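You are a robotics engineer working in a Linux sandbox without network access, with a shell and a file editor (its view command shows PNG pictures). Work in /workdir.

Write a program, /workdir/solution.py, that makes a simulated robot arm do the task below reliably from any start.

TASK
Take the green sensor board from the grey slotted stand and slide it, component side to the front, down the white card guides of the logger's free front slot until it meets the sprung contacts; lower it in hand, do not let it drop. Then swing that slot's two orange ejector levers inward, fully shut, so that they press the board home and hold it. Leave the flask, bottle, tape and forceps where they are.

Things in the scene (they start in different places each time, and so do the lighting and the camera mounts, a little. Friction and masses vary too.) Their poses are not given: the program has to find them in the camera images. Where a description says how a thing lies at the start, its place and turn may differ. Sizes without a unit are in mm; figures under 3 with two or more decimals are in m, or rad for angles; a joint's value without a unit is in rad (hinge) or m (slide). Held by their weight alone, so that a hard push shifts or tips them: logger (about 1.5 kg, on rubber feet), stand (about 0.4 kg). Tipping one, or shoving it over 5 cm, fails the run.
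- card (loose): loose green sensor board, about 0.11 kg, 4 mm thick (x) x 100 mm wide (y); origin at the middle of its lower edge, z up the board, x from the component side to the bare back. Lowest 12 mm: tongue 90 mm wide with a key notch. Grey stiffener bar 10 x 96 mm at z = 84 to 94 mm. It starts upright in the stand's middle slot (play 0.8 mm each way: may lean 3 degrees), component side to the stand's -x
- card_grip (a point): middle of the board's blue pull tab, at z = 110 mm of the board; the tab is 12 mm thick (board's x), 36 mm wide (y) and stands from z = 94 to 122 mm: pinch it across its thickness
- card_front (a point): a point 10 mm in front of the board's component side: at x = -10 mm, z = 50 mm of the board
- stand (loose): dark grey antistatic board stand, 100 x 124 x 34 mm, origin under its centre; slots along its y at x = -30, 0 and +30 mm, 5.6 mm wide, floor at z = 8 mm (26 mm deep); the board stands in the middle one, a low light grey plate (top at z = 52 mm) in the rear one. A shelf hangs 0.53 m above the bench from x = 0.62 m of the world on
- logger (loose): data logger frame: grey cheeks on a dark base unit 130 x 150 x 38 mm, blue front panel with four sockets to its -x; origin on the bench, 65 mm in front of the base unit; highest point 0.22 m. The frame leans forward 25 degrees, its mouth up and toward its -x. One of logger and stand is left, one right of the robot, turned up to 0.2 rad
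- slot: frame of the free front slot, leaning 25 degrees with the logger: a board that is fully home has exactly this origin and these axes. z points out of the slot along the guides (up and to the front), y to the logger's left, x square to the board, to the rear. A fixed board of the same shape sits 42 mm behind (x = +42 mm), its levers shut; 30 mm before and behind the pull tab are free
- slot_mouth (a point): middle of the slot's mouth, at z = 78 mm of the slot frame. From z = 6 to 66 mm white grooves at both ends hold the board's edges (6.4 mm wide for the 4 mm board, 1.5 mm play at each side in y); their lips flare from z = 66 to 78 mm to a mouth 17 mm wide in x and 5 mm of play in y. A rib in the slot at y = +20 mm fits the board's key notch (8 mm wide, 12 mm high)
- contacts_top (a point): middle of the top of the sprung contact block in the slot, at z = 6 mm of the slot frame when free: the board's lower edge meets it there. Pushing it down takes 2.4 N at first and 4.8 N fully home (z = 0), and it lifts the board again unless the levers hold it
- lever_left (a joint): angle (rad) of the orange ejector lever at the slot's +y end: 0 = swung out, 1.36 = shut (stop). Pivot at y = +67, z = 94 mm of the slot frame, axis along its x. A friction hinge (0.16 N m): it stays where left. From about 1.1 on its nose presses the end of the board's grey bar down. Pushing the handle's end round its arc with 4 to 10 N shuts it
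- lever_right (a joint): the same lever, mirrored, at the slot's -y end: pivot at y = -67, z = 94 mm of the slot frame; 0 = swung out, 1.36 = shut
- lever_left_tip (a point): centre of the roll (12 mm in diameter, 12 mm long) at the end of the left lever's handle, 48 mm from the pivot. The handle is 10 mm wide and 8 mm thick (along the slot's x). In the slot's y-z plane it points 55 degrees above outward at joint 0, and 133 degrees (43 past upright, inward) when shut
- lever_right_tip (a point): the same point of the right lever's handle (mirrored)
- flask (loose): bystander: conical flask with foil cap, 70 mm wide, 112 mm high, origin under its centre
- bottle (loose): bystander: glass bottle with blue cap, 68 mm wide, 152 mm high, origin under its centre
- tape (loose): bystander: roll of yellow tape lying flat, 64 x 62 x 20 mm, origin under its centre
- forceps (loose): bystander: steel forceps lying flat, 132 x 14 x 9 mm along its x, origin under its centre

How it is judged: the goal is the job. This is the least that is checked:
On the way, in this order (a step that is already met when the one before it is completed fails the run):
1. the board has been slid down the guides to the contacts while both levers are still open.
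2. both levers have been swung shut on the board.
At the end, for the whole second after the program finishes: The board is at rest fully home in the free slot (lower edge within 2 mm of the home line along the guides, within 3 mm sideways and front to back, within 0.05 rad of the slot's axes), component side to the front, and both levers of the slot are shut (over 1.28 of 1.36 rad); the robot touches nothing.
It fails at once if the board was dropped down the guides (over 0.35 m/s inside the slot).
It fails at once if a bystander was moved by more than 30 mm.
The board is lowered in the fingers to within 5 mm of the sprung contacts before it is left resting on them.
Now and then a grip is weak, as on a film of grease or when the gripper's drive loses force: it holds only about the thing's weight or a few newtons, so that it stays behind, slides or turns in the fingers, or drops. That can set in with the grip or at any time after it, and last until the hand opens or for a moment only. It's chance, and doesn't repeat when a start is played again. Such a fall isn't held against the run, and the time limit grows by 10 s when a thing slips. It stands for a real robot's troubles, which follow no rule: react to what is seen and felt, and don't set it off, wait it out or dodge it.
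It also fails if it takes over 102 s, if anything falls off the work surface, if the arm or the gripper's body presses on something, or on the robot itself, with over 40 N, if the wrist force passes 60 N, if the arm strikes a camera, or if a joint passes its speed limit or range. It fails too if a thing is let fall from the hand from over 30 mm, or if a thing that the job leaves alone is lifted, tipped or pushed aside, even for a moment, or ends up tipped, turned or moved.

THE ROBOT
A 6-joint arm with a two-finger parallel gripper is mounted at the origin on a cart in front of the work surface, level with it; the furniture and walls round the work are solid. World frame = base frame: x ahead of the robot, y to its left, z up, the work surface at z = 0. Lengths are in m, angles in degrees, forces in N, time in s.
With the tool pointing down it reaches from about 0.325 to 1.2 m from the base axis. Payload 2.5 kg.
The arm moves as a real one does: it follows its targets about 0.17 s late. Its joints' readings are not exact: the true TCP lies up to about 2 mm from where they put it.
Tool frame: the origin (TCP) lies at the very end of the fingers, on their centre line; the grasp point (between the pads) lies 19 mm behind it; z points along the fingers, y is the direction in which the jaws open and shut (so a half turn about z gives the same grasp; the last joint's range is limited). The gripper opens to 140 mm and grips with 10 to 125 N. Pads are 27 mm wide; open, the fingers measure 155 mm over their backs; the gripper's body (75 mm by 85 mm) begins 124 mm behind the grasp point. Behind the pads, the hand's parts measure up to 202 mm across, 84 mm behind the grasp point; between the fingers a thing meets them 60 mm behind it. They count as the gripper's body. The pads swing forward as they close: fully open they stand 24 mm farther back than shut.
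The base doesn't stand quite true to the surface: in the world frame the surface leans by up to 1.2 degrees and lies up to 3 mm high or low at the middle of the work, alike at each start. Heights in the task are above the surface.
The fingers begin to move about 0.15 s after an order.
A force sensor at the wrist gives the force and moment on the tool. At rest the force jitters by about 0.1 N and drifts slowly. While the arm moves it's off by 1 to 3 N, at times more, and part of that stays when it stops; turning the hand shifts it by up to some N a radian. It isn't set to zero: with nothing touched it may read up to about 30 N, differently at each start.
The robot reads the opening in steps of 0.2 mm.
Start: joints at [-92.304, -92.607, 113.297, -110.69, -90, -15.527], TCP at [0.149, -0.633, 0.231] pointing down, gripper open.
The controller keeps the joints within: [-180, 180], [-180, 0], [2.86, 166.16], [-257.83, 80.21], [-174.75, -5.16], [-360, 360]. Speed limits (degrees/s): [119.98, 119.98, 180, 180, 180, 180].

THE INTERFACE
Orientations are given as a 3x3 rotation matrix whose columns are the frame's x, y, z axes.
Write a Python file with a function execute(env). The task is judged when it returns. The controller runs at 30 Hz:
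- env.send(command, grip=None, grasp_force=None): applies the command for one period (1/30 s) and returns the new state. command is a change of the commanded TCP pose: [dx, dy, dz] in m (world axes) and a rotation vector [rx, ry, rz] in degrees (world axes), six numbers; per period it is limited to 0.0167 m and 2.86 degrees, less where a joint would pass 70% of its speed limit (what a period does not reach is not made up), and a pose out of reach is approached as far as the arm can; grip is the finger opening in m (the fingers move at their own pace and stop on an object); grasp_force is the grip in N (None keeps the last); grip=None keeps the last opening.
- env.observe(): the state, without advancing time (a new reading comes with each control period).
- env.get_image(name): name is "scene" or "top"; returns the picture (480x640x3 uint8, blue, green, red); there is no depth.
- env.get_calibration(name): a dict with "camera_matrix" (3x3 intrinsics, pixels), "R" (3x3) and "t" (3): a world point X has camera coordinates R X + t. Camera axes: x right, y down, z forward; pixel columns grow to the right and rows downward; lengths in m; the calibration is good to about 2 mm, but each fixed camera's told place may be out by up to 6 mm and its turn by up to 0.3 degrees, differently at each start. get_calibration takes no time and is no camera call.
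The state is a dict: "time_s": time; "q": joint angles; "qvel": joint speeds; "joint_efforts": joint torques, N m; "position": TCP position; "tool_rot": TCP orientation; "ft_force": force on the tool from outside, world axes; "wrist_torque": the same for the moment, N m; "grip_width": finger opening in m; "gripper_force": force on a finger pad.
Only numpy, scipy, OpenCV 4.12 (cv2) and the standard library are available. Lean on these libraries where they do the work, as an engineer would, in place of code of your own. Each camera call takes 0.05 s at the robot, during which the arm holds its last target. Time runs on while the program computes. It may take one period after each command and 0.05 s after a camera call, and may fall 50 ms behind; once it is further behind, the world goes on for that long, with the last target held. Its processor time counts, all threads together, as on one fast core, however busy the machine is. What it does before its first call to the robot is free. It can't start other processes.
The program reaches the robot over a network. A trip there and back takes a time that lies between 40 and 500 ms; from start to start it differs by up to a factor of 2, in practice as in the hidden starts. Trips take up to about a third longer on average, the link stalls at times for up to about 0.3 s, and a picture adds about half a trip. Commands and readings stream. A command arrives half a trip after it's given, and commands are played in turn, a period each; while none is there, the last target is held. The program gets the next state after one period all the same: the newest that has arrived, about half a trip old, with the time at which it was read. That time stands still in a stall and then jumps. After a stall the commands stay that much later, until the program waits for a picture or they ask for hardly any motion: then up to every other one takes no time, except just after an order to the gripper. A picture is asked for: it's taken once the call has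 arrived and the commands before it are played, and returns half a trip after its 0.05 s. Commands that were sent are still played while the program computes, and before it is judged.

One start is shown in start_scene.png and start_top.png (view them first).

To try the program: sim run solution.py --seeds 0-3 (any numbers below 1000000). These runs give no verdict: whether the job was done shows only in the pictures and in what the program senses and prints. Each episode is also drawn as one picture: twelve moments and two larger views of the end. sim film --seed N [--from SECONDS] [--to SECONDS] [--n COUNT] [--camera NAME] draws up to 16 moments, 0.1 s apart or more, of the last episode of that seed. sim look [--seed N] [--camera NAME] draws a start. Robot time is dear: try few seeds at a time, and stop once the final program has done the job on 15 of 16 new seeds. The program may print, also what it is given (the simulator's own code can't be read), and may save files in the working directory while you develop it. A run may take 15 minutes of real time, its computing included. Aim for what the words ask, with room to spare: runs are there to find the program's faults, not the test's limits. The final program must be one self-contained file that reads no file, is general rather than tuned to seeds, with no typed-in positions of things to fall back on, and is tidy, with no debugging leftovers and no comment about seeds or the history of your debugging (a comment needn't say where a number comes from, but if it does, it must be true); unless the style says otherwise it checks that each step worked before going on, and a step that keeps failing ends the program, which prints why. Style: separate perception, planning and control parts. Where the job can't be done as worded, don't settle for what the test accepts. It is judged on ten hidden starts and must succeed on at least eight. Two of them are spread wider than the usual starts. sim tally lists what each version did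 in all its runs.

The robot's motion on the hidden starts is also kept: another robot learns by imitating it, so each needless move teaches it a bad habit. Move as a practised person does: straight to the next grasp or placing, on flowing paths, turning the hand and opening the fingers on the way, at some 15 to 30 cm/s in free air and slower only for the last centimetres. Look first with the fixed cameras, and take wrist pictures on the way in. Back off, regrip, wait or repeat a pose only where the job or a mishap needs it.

View /workdir/start_scene.png

View /workdir/start_top.png

```bash
cd /workdir; ls -la; sim --help; sim run --help; sim look --help; sim film --help; nproc; python3 -c "import cv2,scipy,numpy;print(cv2.__version__,scipy.__version__,numpy.__version__)"
```

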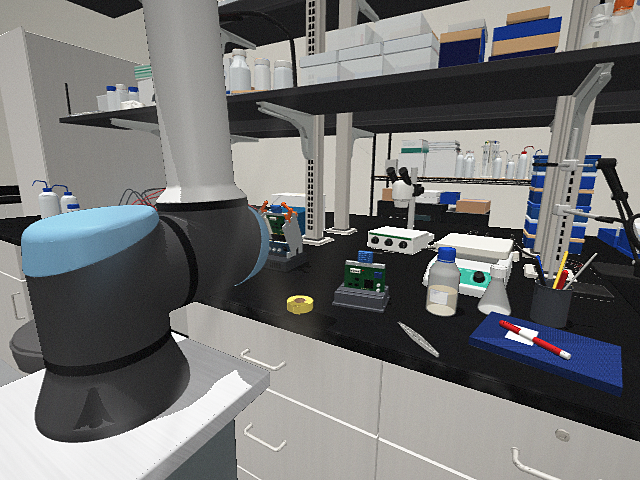

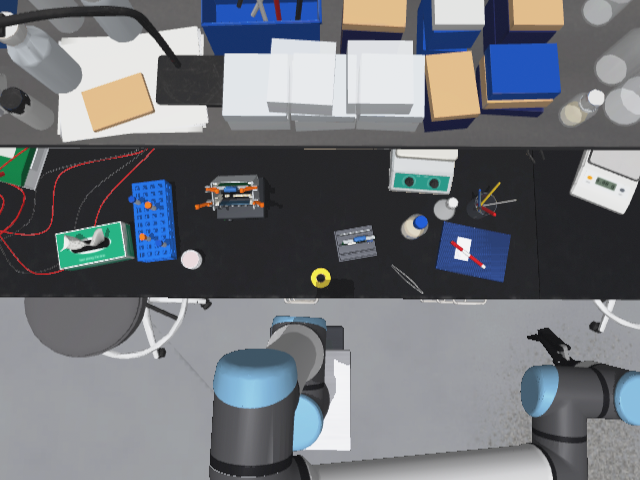

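```text
total 888
drwxr-xr-x  3 agent agent   4096 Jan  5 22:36 .
drwxr-xr-x 23 root  root    4096 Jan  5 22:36 ..
drwxr-xr-x  2 agent agent   4096 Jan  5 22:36 pics
-rw-r--r--  1 agent agent 563831 Jan  1  1970 start_scene.png
-rw-r--r--  1 agent agent 328470 Jan  1  1970 start_top.png
usage: sim [-h] {run,look,film,tally} ...

positional arguments:
  {run,look,film,tally}

options:
  -h, --help            show this help message and exit
usage: sim run [-h] [--seeds SEEDS] [--film] program

positional arguments:
  program

options:
  -h, --help     show this help message and exit
  --seeds SEEDS
  --film
usage: sim look [-h] [--seed SEED] [--camera CAMERA]

options:
  -h, --help       show this help message and exit
  --seed SEED
  --camera CAMERA
usage: sim film [-h] [--seed SEED] [--from START] [--to STOP] [--n N]
                [--camera CAMERA]

options:
  -h, --help       show this help message and exit
  --seed SEED
  --from START
  --to STOP
  --n N
  --camera CAMERA
4
4.12.0 1.16.1 2.3.5
```

```bash
cd /workdir; mkdir -p data; cat > grab.py <<'E'
import numpy as np, cv2, pickle, os, time
def execute(env):
    s=env.observe()
    d={'s':s}
    for n in ('scene','top'):
        d[n]=env.get_image(n); d[n+'_cal']=env.get_calibration(n)
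        print(n,env.observe()['time_s'],d[n+'_cal'])
    d['top2']=env.get_image('top')
    print(s)
    k=len([f for f in os.listdir('data') if f.startswith('g')])
    pickle.dump(d,open(f'data/g{k}.pkl','wb'))
E
time sim run grab.py --seeds 0-1; ls data pics; sim look --seed 2; sim look --seed 2 --camera foo
```

```text
seed 0: ran (2.01 s)
  peaks (forces smoothed over 0.04 s; joint_speed as a share of its limit): {'wrist_N': 0.03, 'joint_speed': 0.0}
  printed:
    scene 0.175 {'camera_matrix': array([[322.61320358,   0.        , 322.62953694],
           [  0.        , 322.61320358, 238.48740242],
           [  0.        ,   0.        ,   1.        ]]), 'R': array([[ 0.49069051, -0.87123346, -0.01323213],
           [-0.20351534, -0.09983014, -0.97396892],
           [ 0.84723334,  0.48061024, -0.22629508]]), 't': array([-0.29641449,  0.2227339 ,  0.49567028])}
    top 0.4167 {'camera_matrix': array([[460.84806384,   0.        , 319.46150502],
           [  0.        , 460.84806384, 240.07649502],
           [  0.        ,   0.        ,   1.        ]]), 'R': array([[ 0.00254595, -0.99984452,  0.01744868],
           [-0.99017825, -0.00495969, -0.13972269],
           [ 0.1397875 , -0.01692158, -0.99003693]]), 't': array([-0.04466099,  0.51504731,  1.38025886])}
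    {'time_s': 0.0, 'q': array([ -92.30469313,  -92.60782294,  113.29895631, -110.68927126,
            -90.00025797,  -15.53025592]), 'qvel': array([ 0.04772957, -0.02102815, -0.14462613,  0.0082374 , -0.09364499,
           -0.01081467]), 'joint_efforts': array([ 1.01062217e-01, -4.13048271e+01, -4.44353715e+01, -4.24633117e+00,
           -3.86308174e-02,  8.44379082e-03]), 'position': array([ 0.14867316, -0.63275746,  0.23119378]), 'tool_rot': array([[ 2.28785214e-01, -9.73476926e-01, -3.19177988e-06],
           [-9.73476926e-01, -2.28785214e-01,  3.26547853e-05],
           [-3.25189121e-05, -4.36380799e-06, -9.99999999e-01]]), 'ft_force': array([  3.8981582 ,   7.57618475, -12.69546265]), 'wrist_torque': array([ 0.26490503, -0.01319101,  0.0742954 ]), 'gripper_force': 0.0, 'grip_width': 0.13991900000000002}
seed 1: ran (2.09 s)
  peaks (forces smoothed over 0.04 s; joint_speed as a share of its limit): {'wrist_N': 0.03, 'joint_speed': 0.0}
  printed:
    scene 0.2 {'camera_matrix': array([[322.61320358,   0.        , 322.62953694],
           [  0.        , 322.61320358, 238.48740242],
           [  0.        ,   0.        ,   1.        ]]), 'R': array([[ 0.49559174, -0.86844124,  0.01409392],
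           [-0.19357508, -0.12625676, -0.9729275 ],
           [ 0.84670982,  0.4794466 , -0.23068039]]), 't': array([-0.29488905,  0.22007071,  0.47450821])}
    top 0.4667 {'camera_matrix': array([[460.84806384,   0.        , 319.46150502],
           [  0.        , 460.84806384, 240.07649502],
           [  0.        ,   0.        ,   1.        ]]), 'R': array([[-0.01933849, -0.99961619,  0.01983655],
           [-0.99313372,  0.01691602, -0.11575519],
           [ 0.11537521, -0.02193887, -0.99307968]]), 't': array([-0.05182484,  0.48140312,  1.38778119])}
    {'time_s': 0.0, 'q': array([ -92.30325042,  -92.60650076,  113.29694432, -110.69070732,
            -89.99985042,  -15.52643987]), 'qvel': array([-0.01821099,  0.02545535, -0.13056214,  0.04395489,  0.089847  ,
            0.07238717]), 'joint_efforts': array([ 1.05612696e-01, -4.13323438e+01, -4.44249857e+01, -4.24321487e+00,
           -1.54425917e-02,  1.95912186e-02]), 'position': array([ 0.14869045, -0.63278372,  0.23120531]), 'tool_rot': array([[ 2.28744890e-01, -9.73486402e-01,  2.42356822e-06],
           [-9.73486402e-01, -2.28744890e-01, -4.70466709e-06],
           [ 5.13430829e-06, -1.28314215e-06, -1.00000000e+00]]), 'ft_force': array([ 1.15140565, -7.16276084, -3.27208227]), 'wrist_torque': array([ 0.02559793, -0.00416693,  0.02976952]), 'gripper_force': 0.0, 'grip_width': 0.13991900000000002}
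2 run
data:
g0.pkl
g1.pkl

pics:
picture: /workdir/pics/look_1.png

real	0m4.585s
user	0m0.019s
sys	0m0.000s
refused: cameras: scene, top
```

```bash
cd /workdir; sim run grab.py --seeds 2-11 | grep -c ran; cat > view.py <<'E'
import pickle,cv2,numpy as np
D=[pickle.load(open(f'data/g{k}.pkl','rb')) for k in range(12)]
cv2.imwrite('pics/tops.png',np.vstack([np.hstack([d['top'][130:320,100:540] for d in D[i:i+3]]) for i in range(0,12,3)]))
cv2.imwrite('pics/scenes.png',np.vstack([np.hstack([d['scene'][170:380,180:620] for d in D[i:i+3]]) for i in range(0,12,3)]))
for d in D:
    print([(-d[n+'_cal']['R'].T@d[n+'_cal']['t']).round(3) for n in ('scene','top')], np.std(d['top'].astype(float)-d['top2']))
E
python3 view.py; ls pics
```

View /workdir/pics/tops.png

View /workdir/pics/scenes.png

View /workdir/pics/look_1.png

```text
10
[array([-0.229, -0.474,  0.325]), array([ 0.317, -0.019,  1.439])] 0.6967688370670758
[array([-0.213, -0.456,  0.328]), array([ 0.317, -0.03 ,  1.435])] 0.7137919438066038
[array([-0.234, -0.474,  0.334]), array([ 0.303, -0.037,  1.464])] 0.7309765405785262
[array([-0.224, -0.463,  0.338]), array([ 0.318, -0.037,  1.459])] 0.6916978955859778
[array([-0.218, -0.452,  0.349]), array([ 0.319, -0.031,  1.432])] 0.7083723732148384
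[array([-0.222, -0.447,  0.326]), array([ 0.293, -0.031,  1.461])] 0.710934162108561
[array([-0.212, -0.446,  0.35 ]), array([ 0.301, -0.049,  1.463])] 0.6711681580376216
[array([-0.244, -0.454,  0.345]), array([ 0.292, -0.024,  1.453])] 0.7068143603685422
[array([-0.243, -0.468,  0.322]), array([ 0.318, -0.021,  1.432])] 0.7209911813065845
[array([-0.233, -0.442,  0.325]), array([ 0.291, -0.036,  1.459])] 0.7195292602320101
[array([-0.242, -0.453,  0.324]), array([ 0.306, -0.034,  1.465])] 0.6784714690652948
[array([-0.242, -0.45 ,  0.346]), array([ 0.295, -0.033,  1.433])] 0.7578189830446884
look_1.png
scenes.png
tops.png
```

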